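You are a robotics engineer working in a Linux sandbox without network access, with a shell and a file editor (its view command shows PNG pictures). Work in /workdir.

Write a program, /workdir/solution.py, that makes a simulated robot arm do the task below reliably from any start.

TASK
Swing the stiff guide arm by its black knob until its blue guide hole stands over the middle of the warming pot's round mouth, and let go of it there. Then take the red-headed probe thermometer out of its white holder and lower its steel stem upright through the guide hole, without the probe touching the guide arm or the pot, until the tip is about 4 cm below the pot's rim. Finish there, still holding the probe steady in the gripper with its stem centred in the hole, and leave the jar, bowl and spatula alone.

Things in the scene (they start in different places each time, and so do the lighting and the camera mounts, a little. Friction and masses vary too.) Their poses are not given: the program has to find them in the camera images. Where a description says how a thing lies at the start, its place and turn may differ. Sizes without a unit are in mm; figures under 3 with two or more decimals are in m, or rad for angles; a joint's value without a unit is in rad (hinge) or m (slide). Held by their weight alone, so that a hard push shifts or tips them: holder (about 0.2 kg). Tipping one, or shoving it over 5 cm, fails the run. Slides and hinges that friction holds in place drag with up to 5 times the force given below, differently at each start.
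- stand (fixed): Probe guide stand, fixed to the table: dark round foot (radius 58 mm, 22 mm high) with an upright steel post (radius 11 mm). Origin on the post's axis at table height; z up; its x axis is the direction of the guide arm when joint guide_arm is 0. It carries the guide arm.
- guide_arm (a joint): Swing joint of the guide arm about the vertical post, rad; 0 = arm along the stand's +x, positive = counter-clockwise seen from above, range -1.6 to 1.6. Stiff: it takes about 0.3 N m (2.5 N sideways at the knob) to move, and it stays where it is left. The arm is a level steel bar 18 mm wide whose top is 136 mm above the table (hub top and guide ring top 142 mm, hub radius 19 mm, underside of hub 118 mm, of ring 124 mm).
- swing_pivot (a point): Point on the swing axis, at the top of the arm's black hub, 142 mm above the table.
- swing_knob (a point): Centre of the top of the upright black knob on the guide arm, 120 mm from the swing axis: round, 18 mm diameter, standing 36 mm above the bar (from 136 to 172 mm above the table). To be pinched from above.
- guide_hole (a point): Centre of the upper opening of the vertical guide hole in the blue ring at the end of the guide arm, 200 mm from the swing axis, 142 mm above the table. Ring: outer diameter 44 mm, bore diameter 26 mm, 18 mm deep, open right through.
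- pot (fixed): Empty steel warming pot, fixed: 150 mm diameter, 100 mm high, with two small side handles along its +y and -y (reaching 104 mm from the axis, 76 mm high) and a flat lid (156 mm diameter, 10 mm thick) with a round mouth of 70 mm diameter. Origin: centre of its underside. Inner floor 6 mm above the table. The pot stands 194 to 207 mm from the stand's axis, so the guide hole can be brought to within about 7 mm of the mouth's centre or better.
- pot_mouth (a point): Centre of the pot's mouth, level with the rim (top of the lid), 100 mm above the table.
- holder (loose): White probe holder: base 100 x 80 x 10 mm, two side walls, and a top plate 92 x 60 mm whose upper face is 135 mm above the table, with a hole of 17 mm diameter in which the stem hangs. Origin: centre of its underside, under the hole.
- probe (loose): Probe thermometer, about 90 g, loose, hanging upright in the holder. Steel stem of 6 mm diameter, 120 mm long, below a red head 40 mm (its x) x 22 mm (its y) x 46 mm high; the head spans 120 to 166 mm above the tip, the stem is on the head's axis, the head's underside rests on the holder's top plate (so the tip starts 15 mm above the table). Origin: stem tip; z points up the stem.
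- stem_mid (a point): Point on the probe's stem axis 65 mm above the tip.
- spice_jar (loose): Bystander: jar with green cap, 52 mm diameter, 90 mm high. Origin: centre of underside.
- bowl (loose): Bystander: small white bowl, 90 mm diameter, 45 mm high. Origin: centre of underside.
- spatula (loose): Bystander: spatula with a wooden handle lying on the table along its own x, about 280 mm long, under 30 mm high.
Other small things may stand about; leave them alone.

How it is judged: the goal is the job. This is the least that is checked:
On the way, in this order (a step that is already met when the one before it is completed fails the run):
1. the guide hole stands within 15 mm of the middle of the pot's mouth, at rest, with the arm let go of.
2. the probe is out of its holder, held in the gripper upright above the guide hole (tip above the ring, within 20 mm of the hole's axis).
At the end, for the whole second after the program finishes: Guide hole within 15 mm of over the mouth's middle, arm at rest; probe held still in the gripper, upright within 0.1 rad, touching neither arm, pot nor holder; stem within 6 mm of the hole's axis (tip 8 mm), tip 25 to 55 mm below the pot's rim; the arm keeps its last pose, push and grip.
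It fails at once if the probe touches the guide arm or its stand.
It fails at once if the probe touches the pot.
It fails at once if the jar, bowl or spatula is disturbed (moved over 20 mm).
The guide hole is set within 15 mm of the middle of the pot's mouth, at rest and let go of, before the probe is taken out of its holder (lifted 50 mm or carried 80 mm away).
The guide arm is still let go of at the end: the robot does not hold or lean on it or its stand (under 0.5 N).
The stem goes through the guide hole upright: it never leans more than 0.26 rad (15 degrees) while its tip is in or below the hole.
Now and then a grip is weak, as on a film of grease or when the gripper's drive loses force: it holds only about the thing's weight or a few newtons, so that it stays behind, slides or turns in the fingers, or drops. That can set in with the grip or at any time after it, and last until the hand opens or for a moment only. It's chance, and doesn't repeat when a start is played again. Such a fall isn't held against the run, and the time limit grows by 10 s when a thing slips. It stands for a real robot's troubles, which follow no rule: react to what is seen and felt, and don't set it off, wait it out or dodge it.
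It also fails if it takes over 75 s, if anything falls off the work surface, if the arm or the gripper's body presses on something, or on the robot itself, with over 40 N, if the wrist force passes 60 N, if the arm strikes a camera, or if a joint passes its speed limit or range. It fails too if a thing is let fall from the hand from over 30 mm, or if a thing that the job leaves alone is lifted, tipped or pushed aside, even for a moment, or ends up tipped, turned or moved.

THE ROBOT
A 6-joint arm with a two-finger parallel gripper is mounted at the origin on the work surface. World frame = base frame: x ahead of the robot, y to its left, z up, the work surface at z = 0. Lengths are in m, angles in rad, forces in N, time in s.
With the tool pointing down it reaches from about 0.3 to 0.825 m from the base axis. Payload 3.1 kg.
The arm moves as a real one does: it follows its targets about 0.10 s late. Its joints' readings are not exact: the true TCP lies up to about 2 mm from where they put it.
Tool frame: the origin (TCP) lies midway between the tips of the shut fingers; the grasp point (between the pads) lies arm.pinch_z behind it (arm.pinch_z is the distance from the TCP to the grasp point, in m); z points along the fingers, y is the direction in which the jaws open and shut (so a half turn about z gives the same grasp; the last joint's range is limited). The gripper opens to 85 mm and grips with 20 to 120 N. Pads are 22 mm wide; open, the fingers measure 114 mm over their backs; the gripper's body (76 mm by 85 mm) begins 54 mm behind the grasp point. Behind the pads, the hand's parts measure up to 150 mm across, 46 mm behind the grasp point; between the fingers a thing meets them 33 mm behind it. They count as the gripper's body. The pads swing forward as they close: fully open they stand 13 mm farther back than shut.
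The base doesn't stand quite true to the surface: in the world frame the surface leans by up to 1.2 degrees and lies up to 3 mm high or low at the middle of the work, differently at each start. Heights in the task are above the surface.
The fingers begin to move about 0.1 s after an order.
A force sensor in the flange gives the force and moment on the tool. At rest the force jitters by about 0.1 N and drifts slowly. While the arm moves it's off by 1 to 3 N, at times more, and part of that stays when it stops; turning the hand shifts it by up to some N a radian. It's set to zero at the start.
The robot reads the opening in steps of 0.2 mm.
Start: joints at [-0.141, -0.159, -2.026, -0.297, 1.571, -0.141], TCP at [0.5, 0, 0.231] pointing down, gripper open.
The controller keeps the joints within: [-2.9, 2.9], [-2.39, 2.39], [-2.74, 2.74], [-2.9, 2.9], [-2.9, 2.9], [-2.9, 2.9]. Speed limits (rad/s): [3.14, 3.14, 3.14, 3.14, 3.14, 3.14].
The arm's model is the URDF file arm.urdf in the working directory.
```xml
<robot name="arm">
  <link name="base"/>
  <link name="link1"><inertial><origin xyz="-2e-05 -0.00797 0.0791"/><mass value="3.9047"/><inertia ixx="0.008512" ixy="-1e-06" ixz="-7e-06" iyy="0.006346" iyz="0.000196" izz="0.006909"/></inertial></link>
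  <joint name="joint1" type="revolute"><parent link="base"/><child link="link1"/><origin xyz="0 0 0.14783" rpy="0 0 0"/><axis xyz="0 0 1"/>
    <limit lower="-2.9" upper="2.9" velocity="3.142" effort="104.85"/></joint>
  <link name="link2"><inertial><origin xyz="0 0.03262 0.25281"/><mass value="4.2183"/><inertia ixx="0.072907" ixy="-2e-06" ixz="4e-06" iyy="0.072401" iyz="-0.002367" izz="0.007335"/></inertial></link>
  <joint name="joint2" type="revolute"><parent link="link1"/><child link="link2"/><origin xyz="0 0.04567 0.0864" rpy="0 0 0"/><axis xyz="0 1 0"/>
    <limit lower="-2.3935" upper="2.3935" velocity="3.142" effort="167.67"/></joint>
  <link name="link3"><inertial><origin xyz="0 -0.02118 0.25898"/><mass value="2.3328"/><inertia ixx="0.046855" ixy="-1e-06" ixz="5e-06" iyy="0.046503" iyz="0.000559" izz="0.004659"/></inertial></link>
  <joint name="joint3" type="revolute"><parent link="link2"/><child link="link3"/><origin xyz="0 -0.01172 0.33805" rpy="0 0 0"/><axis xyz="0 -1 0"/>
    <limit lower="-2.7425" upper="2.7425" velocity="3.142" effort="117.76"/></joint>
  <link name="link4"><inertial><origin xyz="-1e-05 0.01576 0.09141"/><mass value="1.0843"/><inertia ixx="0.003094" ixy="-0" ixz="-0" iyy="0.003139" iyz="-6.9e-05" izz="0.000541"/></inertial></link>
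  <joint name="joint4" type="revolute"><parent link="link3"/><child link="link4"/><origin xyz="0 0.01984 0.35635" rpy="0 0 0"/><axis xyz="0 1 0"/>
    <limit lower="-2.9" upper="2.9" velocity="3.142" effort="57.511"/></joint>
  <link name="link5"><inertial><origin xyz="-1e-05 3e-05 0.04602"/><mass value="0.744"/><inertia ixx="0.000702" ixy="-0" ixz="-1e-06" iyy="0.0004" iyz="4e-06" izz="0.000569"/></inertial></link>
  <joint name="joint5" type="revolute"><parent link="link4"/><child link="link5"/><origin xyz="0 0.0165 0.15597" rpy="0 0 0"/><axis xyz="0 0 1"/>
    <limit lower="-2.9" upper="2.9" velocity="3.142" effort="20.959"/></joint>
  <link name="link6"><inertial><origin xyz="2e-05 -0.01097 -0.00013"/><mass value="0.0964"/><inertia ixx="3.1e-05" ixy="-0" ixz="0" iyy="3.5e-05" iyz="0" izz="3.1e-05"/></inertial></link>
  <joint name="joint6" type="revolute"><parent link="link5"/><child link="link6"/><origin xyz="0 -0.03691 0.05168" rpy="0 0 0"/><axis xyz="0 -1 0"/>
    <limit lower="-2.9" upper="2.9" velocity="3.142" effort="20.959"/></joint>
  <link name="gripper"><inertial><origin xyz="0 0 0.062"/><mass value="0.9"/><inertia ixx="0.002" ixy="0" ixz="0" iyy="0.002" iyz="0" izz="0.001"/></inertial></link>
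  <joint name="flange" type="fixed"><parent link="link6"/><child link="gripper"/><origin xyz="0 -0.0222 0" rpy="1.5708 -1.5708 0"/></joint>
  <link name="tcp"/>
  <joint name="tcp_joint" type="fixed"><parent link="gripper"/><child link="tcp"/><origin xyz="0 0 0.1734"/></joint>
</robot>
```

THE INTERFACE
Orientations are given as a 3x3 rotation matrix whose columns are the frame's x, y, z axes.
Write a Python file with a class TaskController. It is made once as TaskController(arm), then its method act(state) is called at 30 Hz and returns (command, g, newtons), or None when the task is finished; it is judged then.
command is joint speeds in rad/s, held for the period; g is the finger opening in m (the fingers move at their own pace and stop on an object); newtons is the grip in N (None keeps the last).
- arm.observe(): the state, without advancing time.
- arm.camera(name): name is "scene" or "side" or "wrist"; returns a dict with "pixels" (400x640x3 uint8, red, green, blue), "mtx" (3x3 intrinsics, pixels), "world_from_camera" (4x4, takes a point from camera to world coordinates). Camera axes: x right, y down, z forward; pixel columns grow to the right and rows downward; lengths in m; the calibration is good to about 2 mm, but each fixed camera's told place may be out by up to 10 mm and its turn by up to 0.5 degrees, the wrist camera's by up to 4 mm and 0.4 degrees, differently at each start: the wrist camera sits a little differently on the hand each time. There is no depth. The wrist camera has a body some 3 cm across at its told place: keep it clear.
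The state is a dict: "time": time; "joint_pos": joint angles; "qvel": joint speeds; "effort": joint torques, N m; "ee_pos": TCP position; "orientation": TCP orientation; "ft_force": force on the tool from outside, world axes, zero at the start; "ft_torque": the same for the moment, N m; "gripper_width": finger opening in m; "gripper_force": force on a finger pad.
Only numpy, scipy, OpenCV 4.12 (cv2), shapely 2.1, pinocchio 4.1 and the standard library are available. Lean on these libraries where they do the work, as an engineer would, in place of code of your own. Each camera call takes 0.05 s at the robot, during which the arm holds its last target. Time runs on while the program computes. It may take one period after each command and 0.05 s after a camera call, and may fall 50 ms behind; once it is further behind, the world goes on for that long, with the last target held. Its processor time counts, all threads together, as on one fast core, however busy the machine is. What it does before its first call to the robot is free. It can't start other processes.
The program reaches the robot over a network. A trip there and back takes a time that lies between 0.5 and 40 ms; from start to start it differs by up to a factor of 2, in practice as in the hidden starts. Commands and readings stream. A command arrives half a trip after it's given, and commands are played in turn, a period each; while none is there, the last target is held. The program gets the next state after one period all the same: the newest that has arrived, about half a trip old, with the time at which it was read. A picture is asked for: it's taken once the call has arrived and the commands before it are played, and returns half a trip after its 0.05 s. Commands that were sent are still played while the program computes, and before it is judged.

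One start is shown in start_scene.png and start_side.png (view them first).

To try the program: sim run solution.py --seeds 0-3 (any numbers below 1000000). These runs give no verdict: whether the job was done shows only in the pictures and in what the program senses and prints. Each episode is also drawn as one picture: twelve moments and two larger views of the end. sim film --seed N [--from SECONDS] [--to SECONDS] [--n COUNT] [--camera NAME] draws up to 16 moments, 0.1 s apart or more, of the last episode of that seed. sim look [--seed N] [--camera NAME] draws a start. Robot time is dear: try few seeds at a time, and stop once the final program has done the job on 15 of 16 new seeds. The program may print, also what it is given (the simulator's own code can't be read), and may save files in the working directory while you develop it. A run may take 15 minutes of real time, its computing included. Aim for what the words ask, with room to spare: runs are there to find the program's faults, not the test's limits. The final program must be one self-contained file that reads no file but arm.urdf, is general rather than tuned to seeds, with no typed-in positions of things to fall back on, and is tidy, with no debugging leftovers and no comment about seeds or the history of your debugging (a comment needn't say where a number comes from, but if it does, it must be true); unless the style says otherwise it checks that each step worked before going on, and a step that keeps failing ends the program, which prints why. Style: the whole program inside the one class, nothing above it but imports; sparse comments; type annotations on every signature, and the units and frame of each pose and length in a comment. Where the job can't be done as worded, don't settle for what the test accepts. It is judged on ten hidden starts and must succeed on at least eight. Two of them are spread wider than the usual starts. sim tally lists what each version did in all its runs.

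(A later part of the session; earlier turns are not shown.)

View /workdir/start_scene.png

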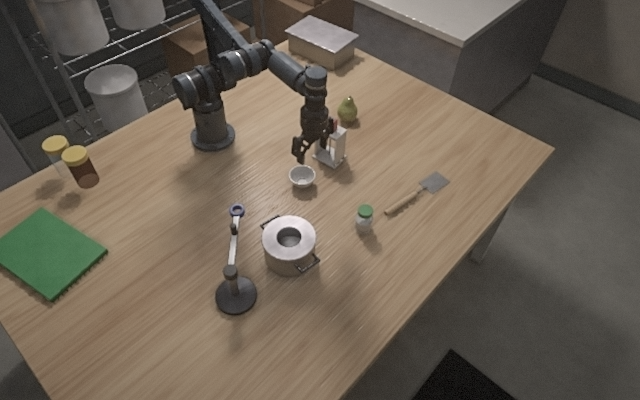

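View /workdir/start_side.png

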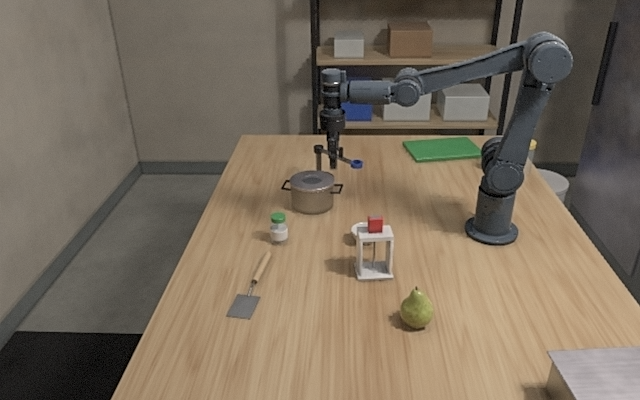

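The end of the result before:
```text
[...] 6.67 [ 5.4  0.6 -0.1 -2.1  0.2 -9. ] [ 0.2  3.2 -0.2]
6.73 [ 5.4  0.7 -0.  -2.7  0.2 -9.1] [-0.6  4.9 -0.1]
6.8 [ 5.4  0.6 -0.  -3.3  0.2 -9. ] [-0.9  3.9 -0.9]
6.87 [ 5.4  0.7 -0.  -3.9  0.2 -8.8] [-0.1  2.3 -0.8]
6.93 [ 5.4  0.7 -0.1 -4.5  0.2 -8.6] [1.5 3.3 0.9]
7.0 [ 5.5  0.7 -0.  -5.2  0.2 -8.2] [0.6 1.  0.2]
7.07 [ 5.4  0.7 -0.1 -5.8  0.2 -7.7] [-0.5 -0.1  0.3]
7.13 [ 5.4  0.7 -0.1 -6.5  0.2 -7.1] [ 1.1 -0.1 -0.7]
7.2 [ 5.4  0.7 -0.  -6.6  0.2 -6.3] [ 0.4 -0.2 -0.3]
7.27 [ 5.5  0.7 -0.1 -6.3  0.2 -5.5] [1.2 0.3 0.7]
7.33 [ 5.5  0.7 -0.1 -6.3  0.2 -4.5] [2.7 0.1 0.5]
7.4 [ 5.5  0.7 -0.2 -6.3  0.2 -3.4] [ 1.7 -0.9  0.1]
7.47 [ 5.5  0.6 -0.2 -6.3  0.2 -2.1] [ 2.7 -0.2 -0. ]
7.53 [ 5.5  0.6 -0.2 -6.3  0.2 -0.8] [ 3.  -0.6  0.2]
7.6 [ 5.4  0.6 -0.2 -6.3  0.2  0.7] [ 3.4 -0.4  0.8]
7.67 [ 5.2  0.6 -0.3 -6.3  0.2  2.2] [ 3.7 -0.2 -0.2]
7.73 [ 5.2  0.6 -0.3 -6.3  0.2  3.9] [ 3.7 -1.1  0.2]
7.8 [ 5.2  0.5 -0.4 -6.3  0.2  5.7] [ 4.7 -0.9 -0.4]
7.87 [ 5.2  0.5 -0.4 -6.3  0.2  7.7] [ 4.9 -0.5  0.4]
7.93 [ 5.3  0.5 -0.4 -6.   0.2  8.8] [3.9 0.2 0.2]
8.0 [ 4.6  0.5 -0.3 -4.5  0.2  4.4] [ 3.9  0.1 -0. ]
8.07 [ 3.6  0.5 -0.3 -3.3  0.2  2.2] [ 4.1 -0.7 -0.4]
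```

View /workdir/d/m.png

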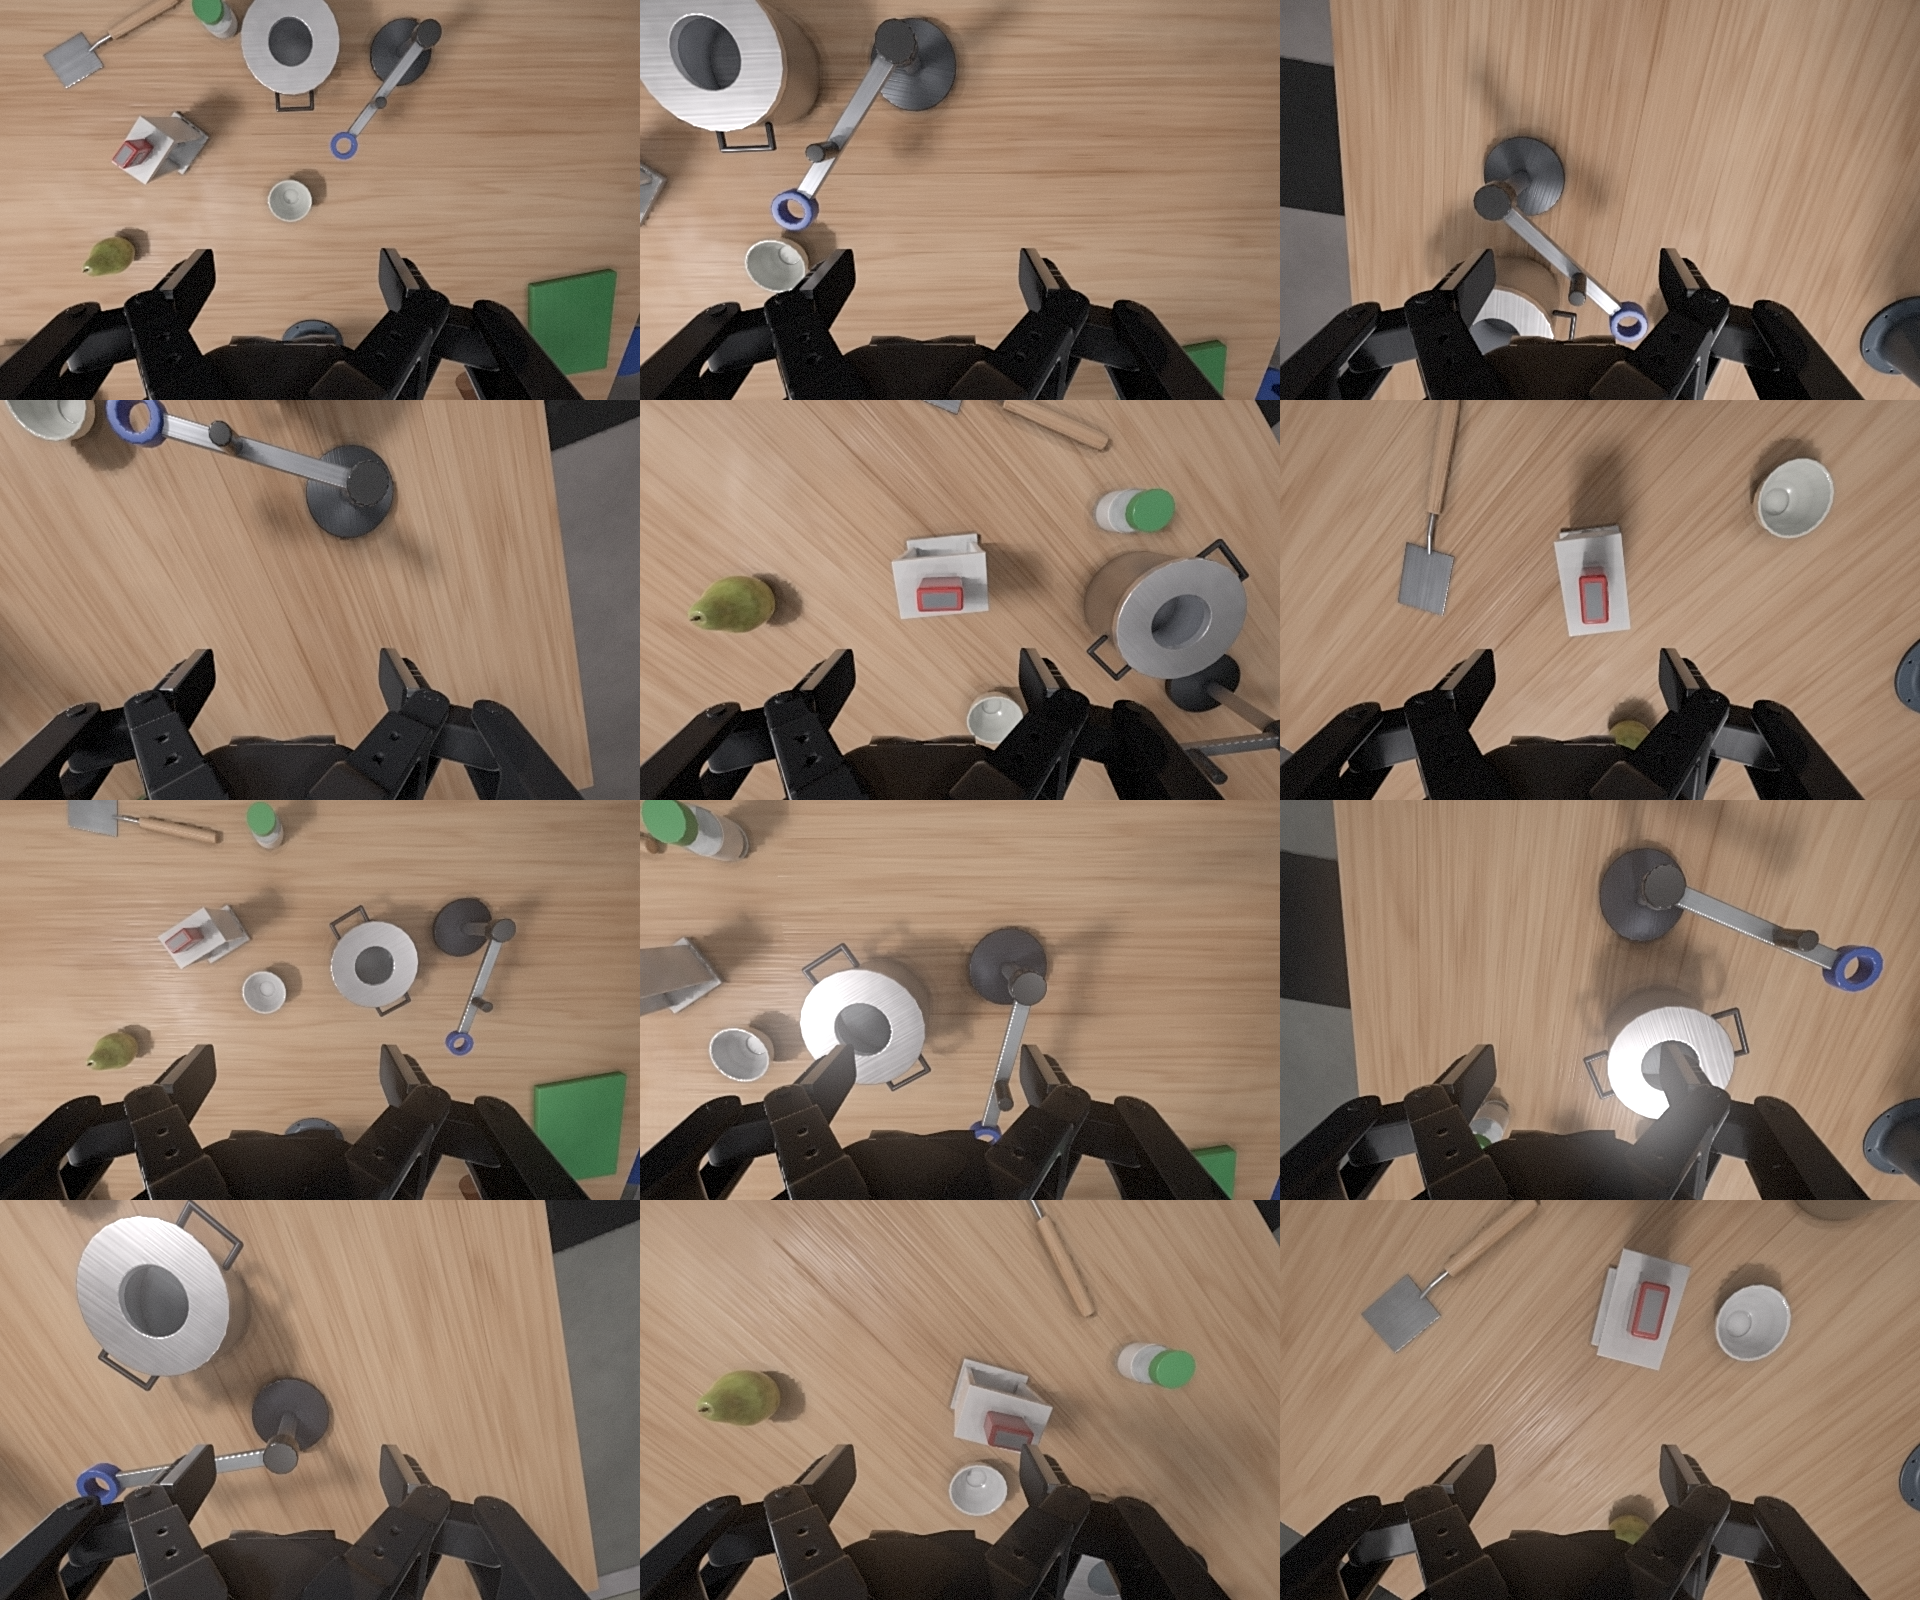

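```bash
cd /workdir; cat > v2.py <<'E'
import pickle,glob,cv2,numpy as np
T=[]
for f in sorted(glob.glob('d/c_*.pkl')):
    fx,vs,L=pickle.load(open(f,'rb'))
    row=[]
    for v,k in [(vs[0],'r'),(vs[4],'r'),(vs[5],'r'),(vs[1],'b'),(vs[2],'b'),(fx[3],'r')]:
        im=v['pixels'].astype(np.float32);R,G,B=im.transpose(2,0,1)
        s=(R-G-abs(G-B))/(R+15) if k=='r' else (B-np.maximum(R,G))/(B+15)
        s=cv2.blur(s,(9,9)); s[:,600:]=0; y,x=np.unravel_index(s.argmax(),s.shape); print(k,s.max().round(2),end=' ')
        c=cv2.getRectSubPix(v['pixels'],(80,80),(float(x),float(y)))
        row.append(cv2.resize(c[:,:,::-1],None,fx=4,fy=4,interpolation=cv2.INTER_NEAREST))
    T.append(np.hstack(row));print()
cv2.imwrite('d/m.png',np.vstack(T))
E
python3 v2.py
```

View /workdir/d/m.png

```text
r 0.36 r 0.42 r 0.45 b 0.33 b 0.34 r 0.17 
r 0.23 r 0.28 r 0.32 b 0.27 b 0.34 r 0.26 
r 0.46 r 0.39 r 0.46 b 0.23 b 0.28 r 0.28
```

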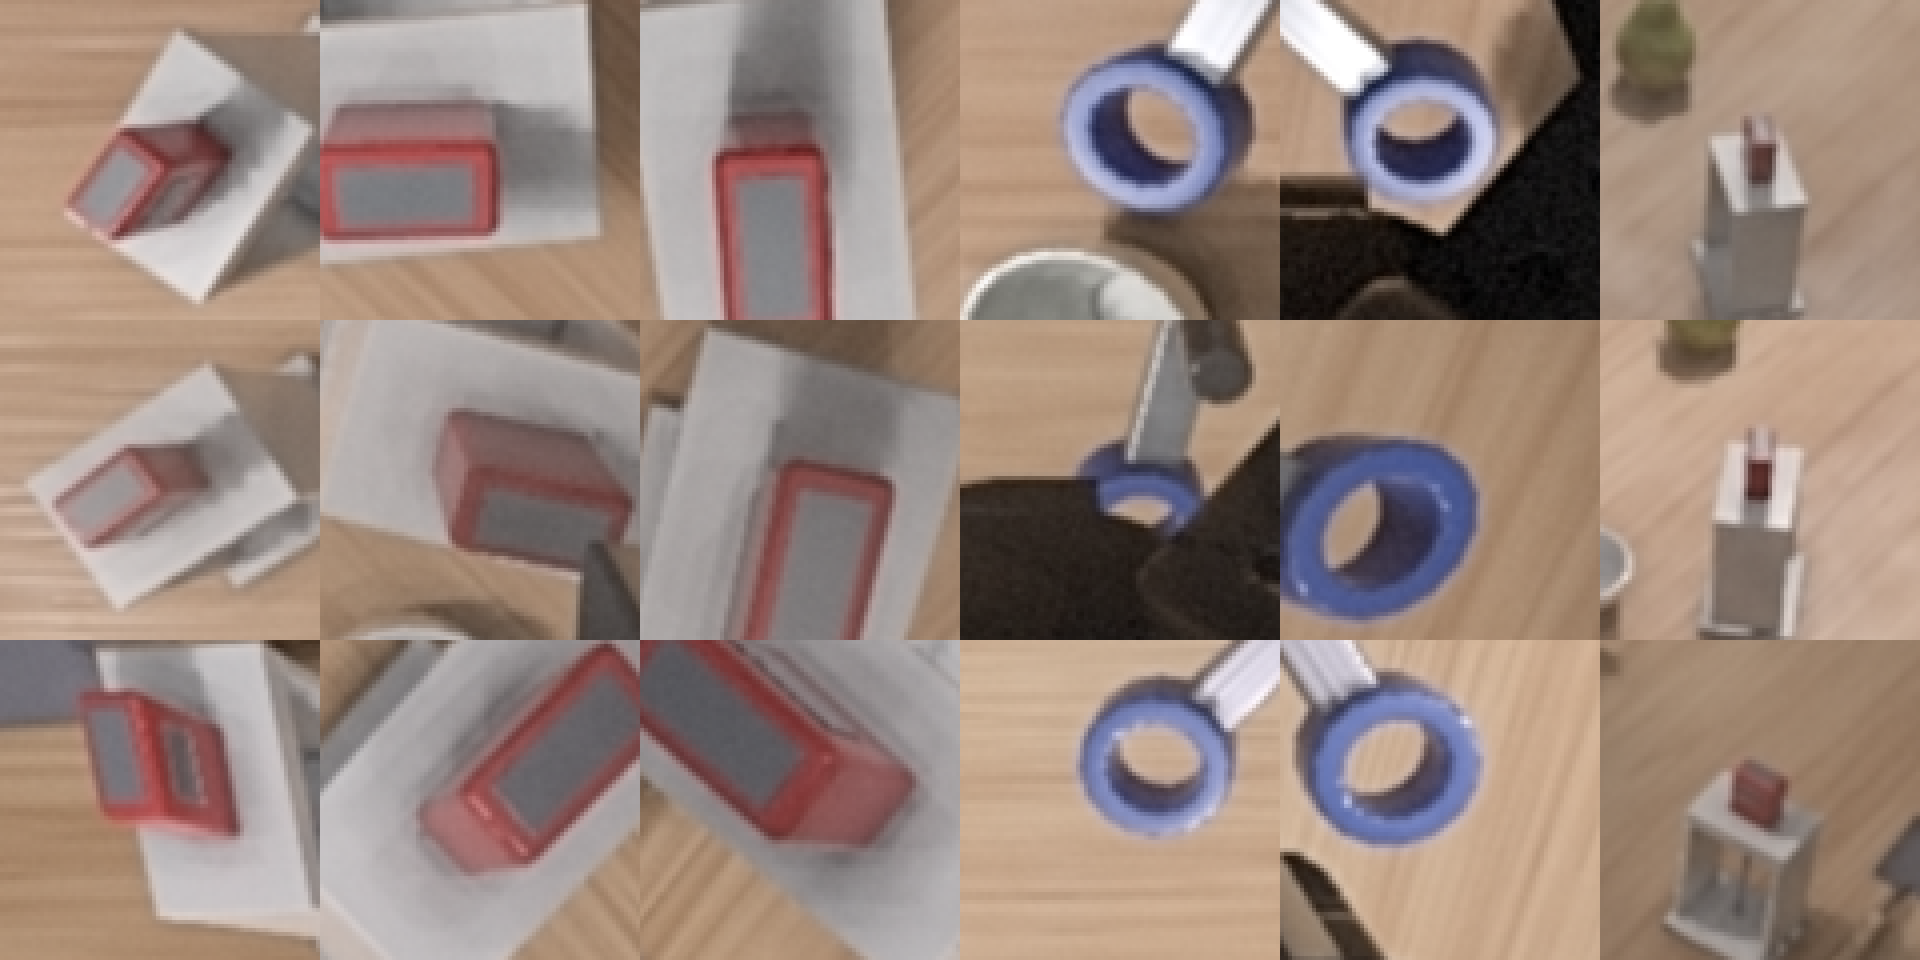

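```bash
cd /workdir; cat > solution.py <<'E'
import itertools
from collections.abc import Callable, Generator
from typing import Any

import cv2
import numpy as np
import pinocchio as pin
from scipy.optimize import least_squares


class TaskController:
    """Swings the guide over the pot, then threads the probe through it.

    Lengths are in m and angles in rad. A pose is a 4x4 matrix. The table frame lies in the
    work surface, z up; it differs from the world frame only by the surface's lean and height.
    """

    Steps = Generator[np.ndarray, None, Any]  # yields joint speeds, rad/s
    View = dict[str, Any]

    DT = 1 / 30
    LAG = 3  # periods by which the joints trail their targets
    JOINT_RANGE = np.array([2.9, 2.39, 2.74, 2.9, 2.9, 2.9]) - 0.05
    DOWN = np.diag([1.0, -1.0, -1.0, 1.0])  # tool pointing down, table frame
    FINGER_ROW = 240  # wrist image rows below this may show the fingers

    # m, from the swing axis
    KNOB_RADIUS, HOLE_RADIUS = 0.120, 0.200
    # m, above the table
    RING_TOP, KNOB_TOP, RIM, HOLDER_TOP = 0.142, 0.172, 0.100, 0.135
    # m, above the probe's tip
    HEAD_BOTTOM, HEAD_TOP = 0.120, 0.166

    class Failure(Exception):
        pass

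    def __init__(self, arm: Any) -> None:
        cv2.setNumThreads(1)
        self.arm = arm
        self.model = pin.buildModelFromUrdf("arm.urdf")
        self.data = self.model.createData()
        self.tcp = self.model.getFrameId("tcp")
        self.state: dict[str, Any] = {}
        self.target = np.zeros(6)  # joint targets, rad
        self.opening, self.grip = 0.085, 40.0  # m, N
        self.camera_in_tool = np.eye(4)  # told wrist camera pose, tool frame, m
        # Estimated poses, m. table: world frame; mount: true wrist camera in the told one's
        # frame; the others: table frame, the stand's x axis running along the guide arm.
        self.poses = {name: np.eye(4) for name in ("table", "mount", "stand", "pot", "probe")}
        # Convex parts: body, points (body frame, m), image channel that is higher inside.
        self.parts = {
            "ring": ("stand", self._cylinder(0.022, 0.124, self.RING_TOP, self.HOLE_RADIUS), "blue"),
            "knob": ("stand", self._cylinder(0.009, 0.136, self.KNOB_TOP, self.KNOB_RADIUS), "dark"),
            "hub": ("stand", self._cylinder(0.019, 0.118, self.RING_TOP), "dark"),
            "foot": ("stand", self._cylinder(0.058, 0.0, 0.022), "grey"),
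            "lid": ("pot", self._cylinder(0.078, self.RIM, self.RIM), "grey"),
            "mouth": ("pot", self._cylinder(0.035, self.RIM, self.RIM), "dark"),
            "head": ("probe", self._box((0.020, 0.011, 0.023), 0.143, 0.003), "red"),
            "panel": ("probe", self._box((0.016, 0.007, 0.0), self.HEAD_TOP, 0.0), "not red"),
        }
        self.steps = self._job()

    def act(self, state: dict[str, Any]) -> tuple[np.ndarray, float, float] | None:
        self.state = state
        try:
            speeds = next(self.steps, None)
        except self.Failure as reason:
            print(f"Stopped: {reason}")
            return None
        return None if speeds is None else (speeds, self.opening, self.grip)

    # ---- The job ----

    def _job(self) -> Steps:
        self.target = self.state["joint_pos"].copy()
        self.camera_in_tool = np.linalg.inv(self._tool()) @ self.arm.camera("wrist")["world_from_camera"]
        yield from self._survey()
        yield from self._set_guide()
        yield from self._find_probe()
        yield from self._pick_probe()
        hole = self._point("stand", (self.HOLE_RADIUS, 0, self.RING_TOP))
        yaw = np.arctan2(hole[1], hole[0])
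        off = np.linalg.inv(self.held)
        for h, sp in ((0.20, 0), (0.16, .08), (0.11, .05), (0.06, .05)):
            pose = self._pose((hole[0], hole[1], h), yaw)
            if self.held[0, 0] < 0:
                pose = pose @ self._pose((0, 0, 0), np.pi)
            if sp:
                yield from self._line(pose @ off, sp)
            else:
                yield from self._travel(pose @ off)
            yield from self._wait(0.5)
            self._look()
            self._look("side")

    def _survey(self) -> Steps:
        """Finds the stand and the pot, and calibrates the wrist camera and the table on them."""
        hints = self._spots(self._look("scene"), "blue", self.RING_TOP)
        aim = hints[0] * 1.12 if hints else self._tool()[:3, 3]  # table frame, m
        for turn in (0.0, 1.4, -1.4):
            yield from self._travel(self._viewpoint(aim, 0.47, turn))
            yield from self._wait(0.5)
            views = [self._look()]
            found = self._detect_guide(views[0])
            # The joints creep onto their targets at rest, which reveals where those lie.
            yield from self._wait(0.1)
            self.target = self.state["joint_pos"].copy()
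            if found:
                break
        else:
            raise self.Failure("the guide arm and the pot are not to be seen")
        hole, pivot, pot = self._hole(), self._point("stand"), self._point("pot")
        for turn in (1.4, -1.4):
            yield from self._travel(self._viewpoint((hole + pivot + 1.5 * pot) / 3.5, 0.35, turn))
            yield from self._wait(0.25)
            views.append(self._look())
        freedom = {
            "mount": (0.0025, 0.0025, 0.0015, 0.004, 0.004, 0.004),
            "table": (0, 0, 0.01, 0.015, 0.015, 0),
            "stand": (0.02, 0.02, 0, 0, 0, 0.1),
            "pot": (0.02, 0.02, 0, 0, 0, 0),
        }
        large = ("ring", "foot", "lid", "mouth")
        support = self._fit(views, freedom, [(large, 10), (large + ("knob", "hub"), 0)])
        if min(support["ring"], support["foot"], max(support["lid"], support["mouth"])) < 0.4:
            raise self.Failure("the views of the stand and the pot disagree")

    def _detect_guide(self, view: View) -> bool:
        """Starts from a blue spot and searches round it for the stand, then round that for the pot."""
        angles = np.radians(np.arange(0, 360, 3))
        for ring in self._spots(view, "blue", self.RING_TOP - 0.005)[:3]:
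            back = self._pose((-self.HOLE_RADIUS, 0, 0))
            stands = [self._pose((ring[0], ring[1], 0), angle) @ back for angle in angles]
            self._choose(view, ("foot", "knob"), stands)
            ahead = np.linalg.inv(back)
            pots = [self.poses["stand"] @ self._pose((0, 0, 0), angle) @ ahead for angle in angles]
            self._choose(view, ("lid", "mouth"), pots)
            freedom = {"stand": (0.02, 0.02, 0, 0, 0, 0.1), "pot": (0.02, 0.02, 0, 0, 0, 0),
                       "table": (0, 0, 0.005, 0, 0, 0)}
            large = ("ring", "foot", "lid", "mouth")
            support = self._fit([view], freedom, [(large, 6)])
            if min(support["ring"], support["foot"], max(support["lid"], support["mouth"])) > 0.35:
                return True
        return False

    def _set_guide(self) -> Steps:
        for attempt in range(4):
            yield from self._swing(self._swing_needed())
            yield from self._travel(self._viewpoint(self._point("pot"), 0.24, 0.0))
            yield from self._wait(0.25)
            seen = self._measure_guide(self._look())
            miss = np.linalg.norm((self._hole() - self._point("pot"))[:2])  # m
            if seen and (abs(self._swing_needed()) * self.HOLE_RADIUS < 0.004 or attempt and miss < 0.010):
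                return
        raise self.Failure("the guide hole would not stay over the pot's mouth")

    def _swing_needed(self) -> float:
        pot = np.linalg.inv(self.poses["stand"]) @ self.poses["pot"]  # stand frame, m
        return float(np.arctan2(pot[1, 3], pot[0, 3]))

    def _measure_guide(self, view: View) -> bool:
        turns = [self.poses["stand"] @ self._pose((0, 0, 0), a) for a in np.arange(-1.8, 1.8, 0.03)]
        self._choose(view, ("ring",), turns)
        support = self._fit([view], {"stand": (0.001, 0.001, 0, 0, 0, 0.1)}, [(("ring",), 5), (("ring", "knob"), 0)])
        return support["ring"] > 0.4

    def _swing(self, angle: float) -> Steps:
        """Pinches the knob with the jaws across the bar, turns the arm by angle and lets go."""
        stand = self.poses["stand"]
        grasps = [self._pose((self.KNOB_RADIUS, 0, 0.145), yaw) @ self.DOWN for yaw in (0, np.pi)]  # stand frame, m
        halfway = stand @ self._pose((0, 0, 0), angle / 2)
        grasp = min(grasps, key=lambda g: abs(self._joints(halfway @ g)[5]))

        def arc(share: float) -> np.ndarray:
            return stand @ self._pose((0, 0, 0), share * angle) @ grasp

        self.opening, self.grip = 0.055, 40.0
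        yield from self._travel(self._raised(arc(0), 0.06))
        yield from self._line(arc(0), 0.10)
        yield from self._wait(0.2)
        yield from self._fingers(0.0)
        if 0.012 < self.state["gripper_width"] < 0.024:
            yield from self._follow(arc, 0.5 + abs(angle) * self.KNOB_RADIUS / 0.06, 35.0)
            yield from self._wait(0.4)
        yield from self._fingers(0.055)
        yield from self._line(self._raised(self._tool(), 0.06), 0.15)
        self.opening = 0.085

    def _find_probe(self) -> Steps:
        hints = [p for name in ("side", "scene") for p in self._spots(self._look(name), "red", 0.16)]
        for hint in hints[:3]:
            yield from self._travel(self._viewpoint(hint, 0.30, 0.0))
            yield from self._wait(0.2)
            first = self._look()
            spots = self._spots(first, "red", 0.165)
            if not spots:
                continue
            tip = (spots[0][0], spots[0][1], self.HOLDER_TOP - self.HEAD_BOTTOM)
            self._choose(first, ("head", "panel"), [self._pose(tip, a) for a in np.arange(0, np.pi, 0.1)])
            freedom = {"probe": (0.01, 0.01, 0.003, 0, 0, 0.3)}
            support = self._fit([first], freedom, [(("head", "panel"), 4), (("head", "panel"), 0)])
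            if support["head"] < 0.4:
                continue
            views = [first]
            for back in (0.06, 0.0):
                yield from self._travel(self._raised(self._probe_grasp(), 0.07) @ self._pose((-back, 0, 0)))
                yield from self._wait(0.25)
                views.append(self._look())
            support = self._fit(views, freedom, [(("head", "panel"), 8), (("head", "panel"), 0)])
            if support["head"] > 0.4:
                return
        raise self.Failure("the probe is not to be seen")

    def _probe_grasp(self) -> np.ndarray:
        grasps = [self.poses["probe"] @ self._pose((0, 0, 0.128), yaw) @ self.DOWN for yaw in (0, np.pi)]
        return min(grasps, key=lambda g: abs(self._joints(g)[5]))

    def _pick_probe(self) -> Steps:
        grasp = self._probe_grasp()
        self.opening, self.grip = 0.055, 60.0
        yield from self._line(grasp, 0.10)
        yield from self._wait(0.4)
        self._look()
        yield from self._fingers(0.0)
        self.held = np.linalg.inv(self._tool()) @ self.poses["probe"]
        self._look()
        yield from self._line(self._raised(grasp, 0.185), 0.09)
        yield from self._wait(0.2)
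        self._look()

    # ---- Geometry ----

    @staticmethod
    def _pose(position: Any, yaw: float = 0.0) -> np.ndarray:
        return pin.SE3(pin.rpy.rpyToMatrix(0.0, 0.0, float(yaw)), np.array(position, float)).homogeneous

    @staticmethod
    def _apply(pose: np.ndarray, points: Any) -> np.ndarray:
        return np.asarray(points) @ pose[:3, :3].T + pose[:3, 3]

    @staticmethod
    def _cylinder(radius: float, bottom: float, top: float, x: float = 0.0) -> np.ndarray:
        angles = np.linspace(0, 2 * np.pi, 48, endpoint=False)
        return np.array([(x + radius * np.cos(a), radius * np.sin(a), z) for z in {bottom, top} for a in angles])

    @staticmethod
    def _box(half: tuple[float, float, float], z: float, rounding: float) -> np.ndarray:
        rays = np.array([r for r in itertools.product((-1, 0, 1), repeat=3) if any(r)], float)
        ball = rounding * rays / np.linalg.norm(rays, axis=1, keepdims=True)
        corners = np.array(list(itertools.product((-1, 1), repeat=3))) * (np.array(half) - rounding)
        return np.unique((corners[:, None] + ball).reshape(-1, 3), axis=0) + (0, 0, z)

    def _raised(self, pose: np.ndarray, height: float) -> np.ndarray:
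        return self._pose((0, 0, height)) @ pose

    def _point(self, body: str, point: Any = (0, 0, 0)) -> np.ndarray:
        """A point of a body (body frame, m) in the table frame, m."""
        return self._apply(self.poses[body], point)

    def _hole(self) -> np.ndarray:
        return self._point("stand", (self.HOLE_RADIUS, 0, self.RING_TOP))

    def _tool(self) -> np.ndarray:
        """The measured tool pose, table frame, m."""
        world = pin.SE3(np.array(self.state["orientation"]), np.array(self.state["ee_pos"])).homogeneous
        return np.linalg.inv(self.poses["table"]) @ world

    def _viewpoint(self, aim: np.ndarray, height: float, turn: float) -> np.ndarray:
        """Tool pose (table frame, m) that puts the wrist camera over aim, turned from straight ahead."""
        over = self._pose((aim[0], aim[1], height), np.arctan2(aim[1], aim[0]) + turn) @ self.DOWN
        pose = over @ self._pose((0.02 - self.camera_in_tool[0, 3], -self.camera_in_tool[1, 3], 0))
        reach = np.linalg.norm(pose[:2, 3])
        pose[:2, 3] *= np.clip(reach, 0.36, 0.74) / reach
        return pose

    # ---- Vision ----

    def _look(self, name: str = "wrist") -> View:
        shot = self.arm.camera(name)
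        red, green, blue = cv2.split(cv2.GaussianBlur(shot["pixels"].astype(np.float32), (0, 0), 0.8))
        redness = (red - green - 2 * np.abs(green - blue)) / (red + 20)
        channels = {
            "blue": (blue - np.maximum(red, green)) / (blue + 20),
            "red": np.maximum(redness, 0),
            "not red": -np.maximum(redness, 0),
            "grey": 2 * (blue - red) / (blue + red + 40),
            "dark": -(red + green + blue) / 500,
        }
        return {**shot, **channels, "wrist": name == "wrist"}

    def _camera(self, view: View) -> np.ndarray:
        """Camera pose, table frame, m."""
        told = np.linalg.inv(self.poses["table"]) @ view["world_from_camera"]
        return told @ self.poses["mount"] if view["wrist"] else told

    def _project(self, view: View, body: str, points: np.ndarray) -> np.ndarray:
        """Pixels of points given in a body's frame, m."""
        rays = self._apply(np.linalg.inv(self._camera(view)) @ self.poses[body], points) @ view["mtx"].T
        return rays[:, :2] / np.maximum(rays[:, 2:], 1e-3)

    def _spots(self, view: View, colour: str, height: float) -> list[np.ndarray]:
        """Small patches of a colour within reach, most vivid first, placed at a height (table frame, m)."""
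        camera = self._camera(view)
        mask = cv2.morphologyEx((view[colour] > 0.13).astype(np.uint8), cv2.MORPH_CLOSE, np.ones((5, 5)))
        count, labels, stats, centres = cv2.connectedComponentsWithStats(mask)
        spots = []
        for i in 1 + np.flatnonzero(stats[1:count, cv2.CC_STAT_AREA] > 15):
            ray = camera[:3, :3] @ np.linalg.solve(view["mtx"], [*centres[i], 1])
            depth = (height - camera[2, 3]) / ray[2]
            point = camera[:3, 3] + depth * ray
            size = depth * stats[i, 2:4].max() / view["mtx"][0, 0]  # m
            if 0.012 < size < 0.11 and 0.2 < np.hypot(*point[:2]) < 0.95:
                spots.append((-np.percentile(view[colour][labels == i], 80), i, point))
        return [point for _, _, point in sorted(spots)]

    def _outline(self, view: View, part: str) -> tuple[np.ndarray, np.ndarray, np.ndarray]:
        """Points on a part's silhouette (body frame, m), their pixels and their outward normals."""
        body, points, _ = self.parts[part]
        pixels = self._project(view, body, points)
        hull = cv2.convexHull(pixels.astype(np.float32), returnPoints=False).ravel()
        loop = np.append(hull, hull[0])
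        sides = np.diff(pixels[loop], axis=0)
        lengths = np.linalg.norm(sides, axis=1) + 1e-9
        place = np.interp((np.arange(64) + 0.5) / 64 * lengths.sum(), np.r_[0, lengths.cumsum()], np.arange(len(loop)))
        side = place.astype(int)
        share = (place - side)[:, None]
        samples = (1 - share) * points[loop[side]] + share * points[loop[side + 1]]
        normals = sides[side, ::-1] * (1, -1) / lengths[side, None]
        return samples, self._project(view, body, samples), normals

    def _contrast(self, view: View, part: str, pixels: np.ndarray, normals: np.ndarray) -> np.ndarray:
        """How much the part's channel drops across the outline; zero where it can't be seen."""
        image = view[self.parts[part][2]]
        inner, outer = (cv2.remap(image, (pixels + side * normals).astype(np.float32), None, cv2.INTER_LINEAR)
                        for side in (-1, 1))
        limit = (image.shape[1] - 3, self.FINGER_ROW if view["wrist"] else image.shape[0] - 3)
        return (inner - outer) * np.all((pixels > 2) & (pixels < limit), axis=-1)

    def _slide(self, view: View, part: str, pixels: np.ndarray, normals: np.ndarray,
               reach: int, step: int = 1) -> tuple[float, np.ndarray]:
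        """Best score of an outline shifted by up to reach pixels, and that shift."""
        shifts = np.mgrid[-reach:reach + 1:step, -reach:reach + 1:step].reshape(2, -1).T
        scores = np.tanh(self._contrast(view, part, pixels + shifts[:, None], normals) / 0.15).mean(axis=1)
        return float(scores.max()), shifts[scores.argmax()]

    def _choose(self, view: View, parts: tuple[str, ...], candidates: list[np.ndarray]) -> float:
        """Gives the parts' body the candidate pose (table frame, m) that matches the picture best."""
        body = self.parts[parts[0]][0]
        scores = []
        for self.poses[body] in candidates:
            scores.append(np.mean([self._slide(view, p, *self._outline(view, p)[1:], 4, 2)[0] for p in parts]))
        self.poses[body] = candidates[int(np.argmax(scores))]
        return float(max(scores))

    def _edges(self, view: View, part: str, reach: int) -> tuple[np.ndarray, np.ndarray, np.ndarray]:
        """Silhouette points (body frame, m) with the edge pixels found for them and their normals."""
        points, pixels, normals = self._outline(view, part)
        pixels = pixels + self._slide(view, part, pixels, normals, reach)[1]
        offsets = np.linspace(-2.5, 2.5, 41)
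        contrast = self._contrast(view, part, pixels + offsets[:, None, None] * normals, normals)
        best = contrast.argmax(axis=0)
        clear = (contrast.max(axis=0) > 0.05) & (best > 0) & (best < len(offsets) - 1)
        return points[clear], (pixels + offsets[best, None] * normals)[clear], normals[clear]

    def _fit(self, views: list[View], freedom: dict[str, tuple[float, ...]],
             passes: list[tuple[tuple[str, ...], int]]) -> dict[str, float]:
        """Adjusts poses until the parts' outlines lie on the edges in the views.

        freedom: how far each pose may be off along (m) and about (rad) its own axes.
        passes: parts to use, and pixels to search. Returns the share of each outline that fits.
        """
        start = {name: self.poses[name] for name in freedom}
        spread = np.array(list(freedom.values()), float)
        free = spread > 0

        def misses(scaled: np.ndarray) -> list[np.ndarray]:
            changes = np.zeros_like(spread)
            changes[free] = scaled * spread[free]
            for name, change in zip(start, changes):
                self.poses[name] = start[name] @ pin.SE3(pin.exp3(change[3:]), change[:3]).homogeneous
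            return [((self._project(view, self.parts[part][0], points) - pixels) * normals).sum(axis=1)
                    for view, part, points, pixels, normals in edges]

        def residuals(scaled: np.ndarray) -> np.ndarray:
            errors = np.concatenate(misses(scaled))
            return np.r_[0.5 * np.sign(errors) * np.sqrt(np.log1p(errors ** 2)), scaled]

        solution = np.zeros(free.sum())
        for parts, reach in passes:
            edges = [(view, part, *self._edges(view, part, reach)) for view in views for part in parts]
            solution = least_squares(residuals, solution, max_nfev=15, xtol=1e-3, ftol=1e-4).x
        support = dict.fromkeys(parts, 0.0)
        for (_, part, *_), errors in zip(edges, misses(solution)):
            support[part] += np.sum(np.abs(errors) < 1.5) / 64 / len(views)
        return support

    # ---- Motion ----

    def _joints(self, pose: np.ndarray, seed: np.ndarray | None = None) -> np.ndarray:
        """Joint angles for a tool pose (table frame, m)."""
        goal = self.poses["table"] @ pose
        q = (self.target if seed is None else seed).copy()
        for _ in range(80):
            jacobian = pin.computeFrameJacobian(self.model, self.data, q, self.tcp, pin.LOCAL_WORLD_ALIGNED)
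            now = pin.updateFramePlacement(self.model, self.data, self.tcp)
            error = np.r_[goal[:3, 3] - now.translation, pin.log3(goal[:3, :3] @ now.rotation.T)]
            if np.linalg.norm(error) < 1e-5:
                return (q + np.pi) % (2 * np.pi) - np.pi
            change = np.linalg.solve(jacobian.T @ jacobian + 1e-5 * np.eye(6), jacobian.T @ error)
            q += change / max(1.0, np.abs(change).max() / 0.25)
        raise self.Failure("a pose is out of the arm's reach")

    def _command(self, q: np.ndarray) -> np.ndarray:
        if np.any(np.abs(q) > self.JOINT_RANGE):
            raise self.Failure("a move would leave the joints' range")
        speeds = np.clip((q - self.target) / self.DT, -2.6, 2.6)
        self.target = self.target + speeds * self.DT
        return speeds

    def _wait(self, seconds: float) -> Steps:
        for _ in range(round(seconds / self.DT)):
            yield np.zeros(6)

    def _ease(self, seconds: float) -> np.ndarray:
        return (1 - np.cos(np.linspace(0, np.pi, int(seconds / self.DT) + 2)[1:])) / 2

    def _travel(self, pose: np.ndarray, pace: float = 1.0) -> Steps:
        """Joint-space move through free air to a tool pose (table frame, m)."""
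        start = self.target
        change = self._joints(pose) - start
        seconds = (0.35 + np.max(np.abs(change) / (0.9, 0.9, 1.0, 1.2, 1.4, 1.7))) / pace
        for share in self._ease(seconds):
            yield self._command(start + share * change)

    def _follow(self, path: Callable[[float], np.ndarray], seconds: float, limit: float) -> Steps:
        """Tracks path(0..1) (tool poses, table frame, m). False if the force changes by over limit, N."""
        force = self.state["ft_force"]
        plan = [self.target] * self.LAG
        offset = self.target - self._joints(path(0.0))
        trim = np.zeros(6)  # makes up for joint friction, rad
        for share in [*self._ease(seconds), *[1.0] * self.LAG]:
            if np.linalg.norm(self.state["ft_force"] - force) > limit:
                yield self._command(self.state["joint_pos"])
                return False
            plan.append(self._joints(path(share), plan[-1]) + (1 - share) * offset)
            trim = np.clip(trim + 0.15 * (plan[-1 - self.LAG] - self.state["joint_pos"]), -0.012, 0.012)
            yield self._command(plan[-1] + trim)
        yield self._command(plan[-1])
        return True

    def _line(self, pose: np.ndarray, speed: float, limit: float = 20.0) -> Steps:
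        """Straight move to a tool pose (table frame, m) at a mean speed, m/s."""
        pin.framesForwardKinematics(self.model, self.data, self.target)
        start = np.linalg.inv(self.poses["table"]) @ self.data.oMf[self.tcp].homogeneous
        shift = pose[:3, 3] - start[:3, 3]
        turn = pin.log3(start[:3, :3].T @ pose[:3, :3])

        def path(share: float) -> np.ndarray:
            return pin.SE3(start[:3, :3] @ pin.exp3(share * turn), start[:3, 3] + share * shift).homogeneous

        seconds = 0.25 + max(np.linalg.norm(shift) / speed, np.linalg.norm(turn) / 0.8)
        return (yield from self._follow(path, seconds, limit))

    def _fingers(self, opening: float) -> Steps:
        """Orders an opening, m, and waits until the fingers have stopped."""
        self.opening = opening
        yield from self._wait(0.2)
        for _ in range(15):
            width = self.state["gripper_width"]
            yield from self._wait(0.1)
            if abs(self.state["gripper_width"] - width) < 0.0005:
                return
E
cat > devtail.py <<'E'

import pickle, os, time
np.set_printoptions(precision=4,suppress=True,linewidth=170)
Base=TaskController
class TaskController(Base):
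    def __init__(s,arm):
        super().__init__(arm); s.rec=[]; s.log=[]; s.fits=[]
    def _look(s,name='wrist'):
        v=super()._look(name); v['id']=len(s.rec)
        s.rec.append(dict(name=name,pixels=v['pixels'],mtx=v['mtx'],world_from_camera=v['world_from_camera'],st=s.state,poses=dict(s.poses),held=getattr(s,'held',None)))
        return v
    def _fit(s,views,freedom,passes):
        before=dict(s.poses); t=time.process_time()
        r=super()._fit(views,freedom,passes)
        s.fits.append(dict(ids=[v['id'] for v in views],freedom=freedom,passes=passes,before=before,after=dict(s.poses)))
        print(f"{s.state['time']:.1f} fit{[v['id'] for v in views]} {time.process_time()-t:.2f}s",' '.join(f'{k}={v:.2f}' for k,v in r.items()),'|',' '.join(f"{n}:{(s.poses[n][:3,3]*1000).round(1)}{np.degrees(pin.rpy.matrixToRpy(s.poses[n][:3,:3].copy())).round(2)}" for n in freedom))
        return r
    def act(s,st):
        try: r=super().act(st)
        except Exception:
            import traceback; traceback.print_exc(); print(traceback.format_exc()); r=None
        s.log.append(np.r_[st['time'],s.target,st['joint_pos'],st['ee_pos'],st['ft_force'],st['gripper_width'],st['gripper_force'],st['orientation'][:,2]])
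        if r is None:
            tag=f"{int(s.rec[0]['pixels'].sum())%100000}"
            pickle.dump((s.rec,s.fits,np.array(s.log)),open(f'd/r_{tag}.pkl','wb')); print('saved',tag,'t',st['time'])
        return r
E
cat solution.py devtail.py > dev.py; sim run dev.py --seeds 0,9
```

```text
seed 0: ran (32.67 s, 0.17 s of it while the program computed)
  peaks (forces smoothed over 0.04 s; joint_speed as a share of its limit): {'wrist_N': 24.14, 'joint_speed': 0.71}
  printed:
    1.6 fit[1] 0.01s ring=1.00 foot=0.34 lid=0.56 mouth=0.67 | stand:[ 689.9 -173.6    0. ][  0.    -0.   144.01] pot:[685.   29.5   0. ][ 0. -0. 93.] table:[0.  0.  2.5][ 0. -0.  0.]
    3.5 fit[2] 0.01s ring=1.00 foot=0.36 lid=0.97 mouth=1.00 | stand:[ 690.  -175.7    0. ][  0.    -0.   143.48] pot:[685.6  28.9   0. ][ 0. -0. 93.] table:[0.  0.  3.1][ 0. -0.  0.]
    7.2 fit[2, 3, 4] 0.07s ring=0.82 foot=0.44 lid=0.91 mouth=1.00 knob=0.78 hub=0.34 | mount:[-1.4 -1.1 -0.1][-0.04 -0.01  0.3 ] table:[0.  0.  3.1][0.49 0.26 0.  ] stand:[ 687. -176.    0.][  0.    -0.   142.75] pot:[685.9  29.4   0. ][ 0. -0. 93.]
    15.7 fit[5] 0.01s ring=0.69 knob=0.66 | stand:[ 687.4 -175.5    0. ][ 0.  -0.  90.7]
    17.0 fit[8] 0.01s head=0.72 panel=0.84 | probe:[520.6 266.8  12.7][  0.    -0.   137.26]
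    19.2 fit[8, 9, 10] 0.02s head=0.72 panel=0.73 | probe:[519.9 267.4  12.1][  0.    -0.   137.45]
    saved 62478 t 31.25
seed 9: ran (30.92 s, 0.11 s of it while the program computed)
  peaks (forces smoothed over 0.04 s; joint_speed as a share of its limit): {'wrist_N': 37.78, 'joint_speed': 0.71}
  printed:
    1.7 fit[1] 0.01s ring=1.00 foot=0.50 lid=1.00 mouth=1.00 | stand:[ 548.7 -308.7    0. ][  0.    -0.   168.52] pot:[ 484.6 -116.1    0. ][  0.  -0. 108.] table:[ 0.   0.  -1.4][ 0. -0.  0.]
    5.9 fit[1, 2, 3] 0.08s ring=0.76 foot=0.47 lid=0.85 mouth=1.00 knob=0.84 hub=0.43 | mount:[-3.4  1.5  0.2][-0.17  0.03  0.02] table:[0.  0.  0.7][-0.02  0.08 -0.  ] stand:[ 548.  -305.7    0. ][  0.    -0.   168.35] pot:[ 483.7 -112.3    0. ][  0.  -0. 108.]
    12.5 fit[4] 0.01s ring=0.19 knob=0.47 | stand:[ 547.3 -305.6    0. ][  0.    -0.   162.12]
    18.2 fit[5] 0.00s ring=0.25 knob=0.44 | stand:[ 546.7 -305.2    0. ][  0.    -0.   157.34]
    23.9 fit[6] 0.00s ring=0.31 knob=0.42 | stand:[ 546.4 -305.     0. ][  0.    -0.   154.02]
    29.6 fit[7] 0.01s ring=0.38 knob=0.42 | stand:[ 546.5 -304.9    0. ][  0.   -0.  150.1]
    Stopped: the guide hole would not stay over the pot's mouth
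    saved 70269 t 29.5583
seed 0 drawn, picture: /workdir/pics/film_6_0.png
seed 9 drawn, picture: /workdir/pics/film_6_9.png
2 run
```

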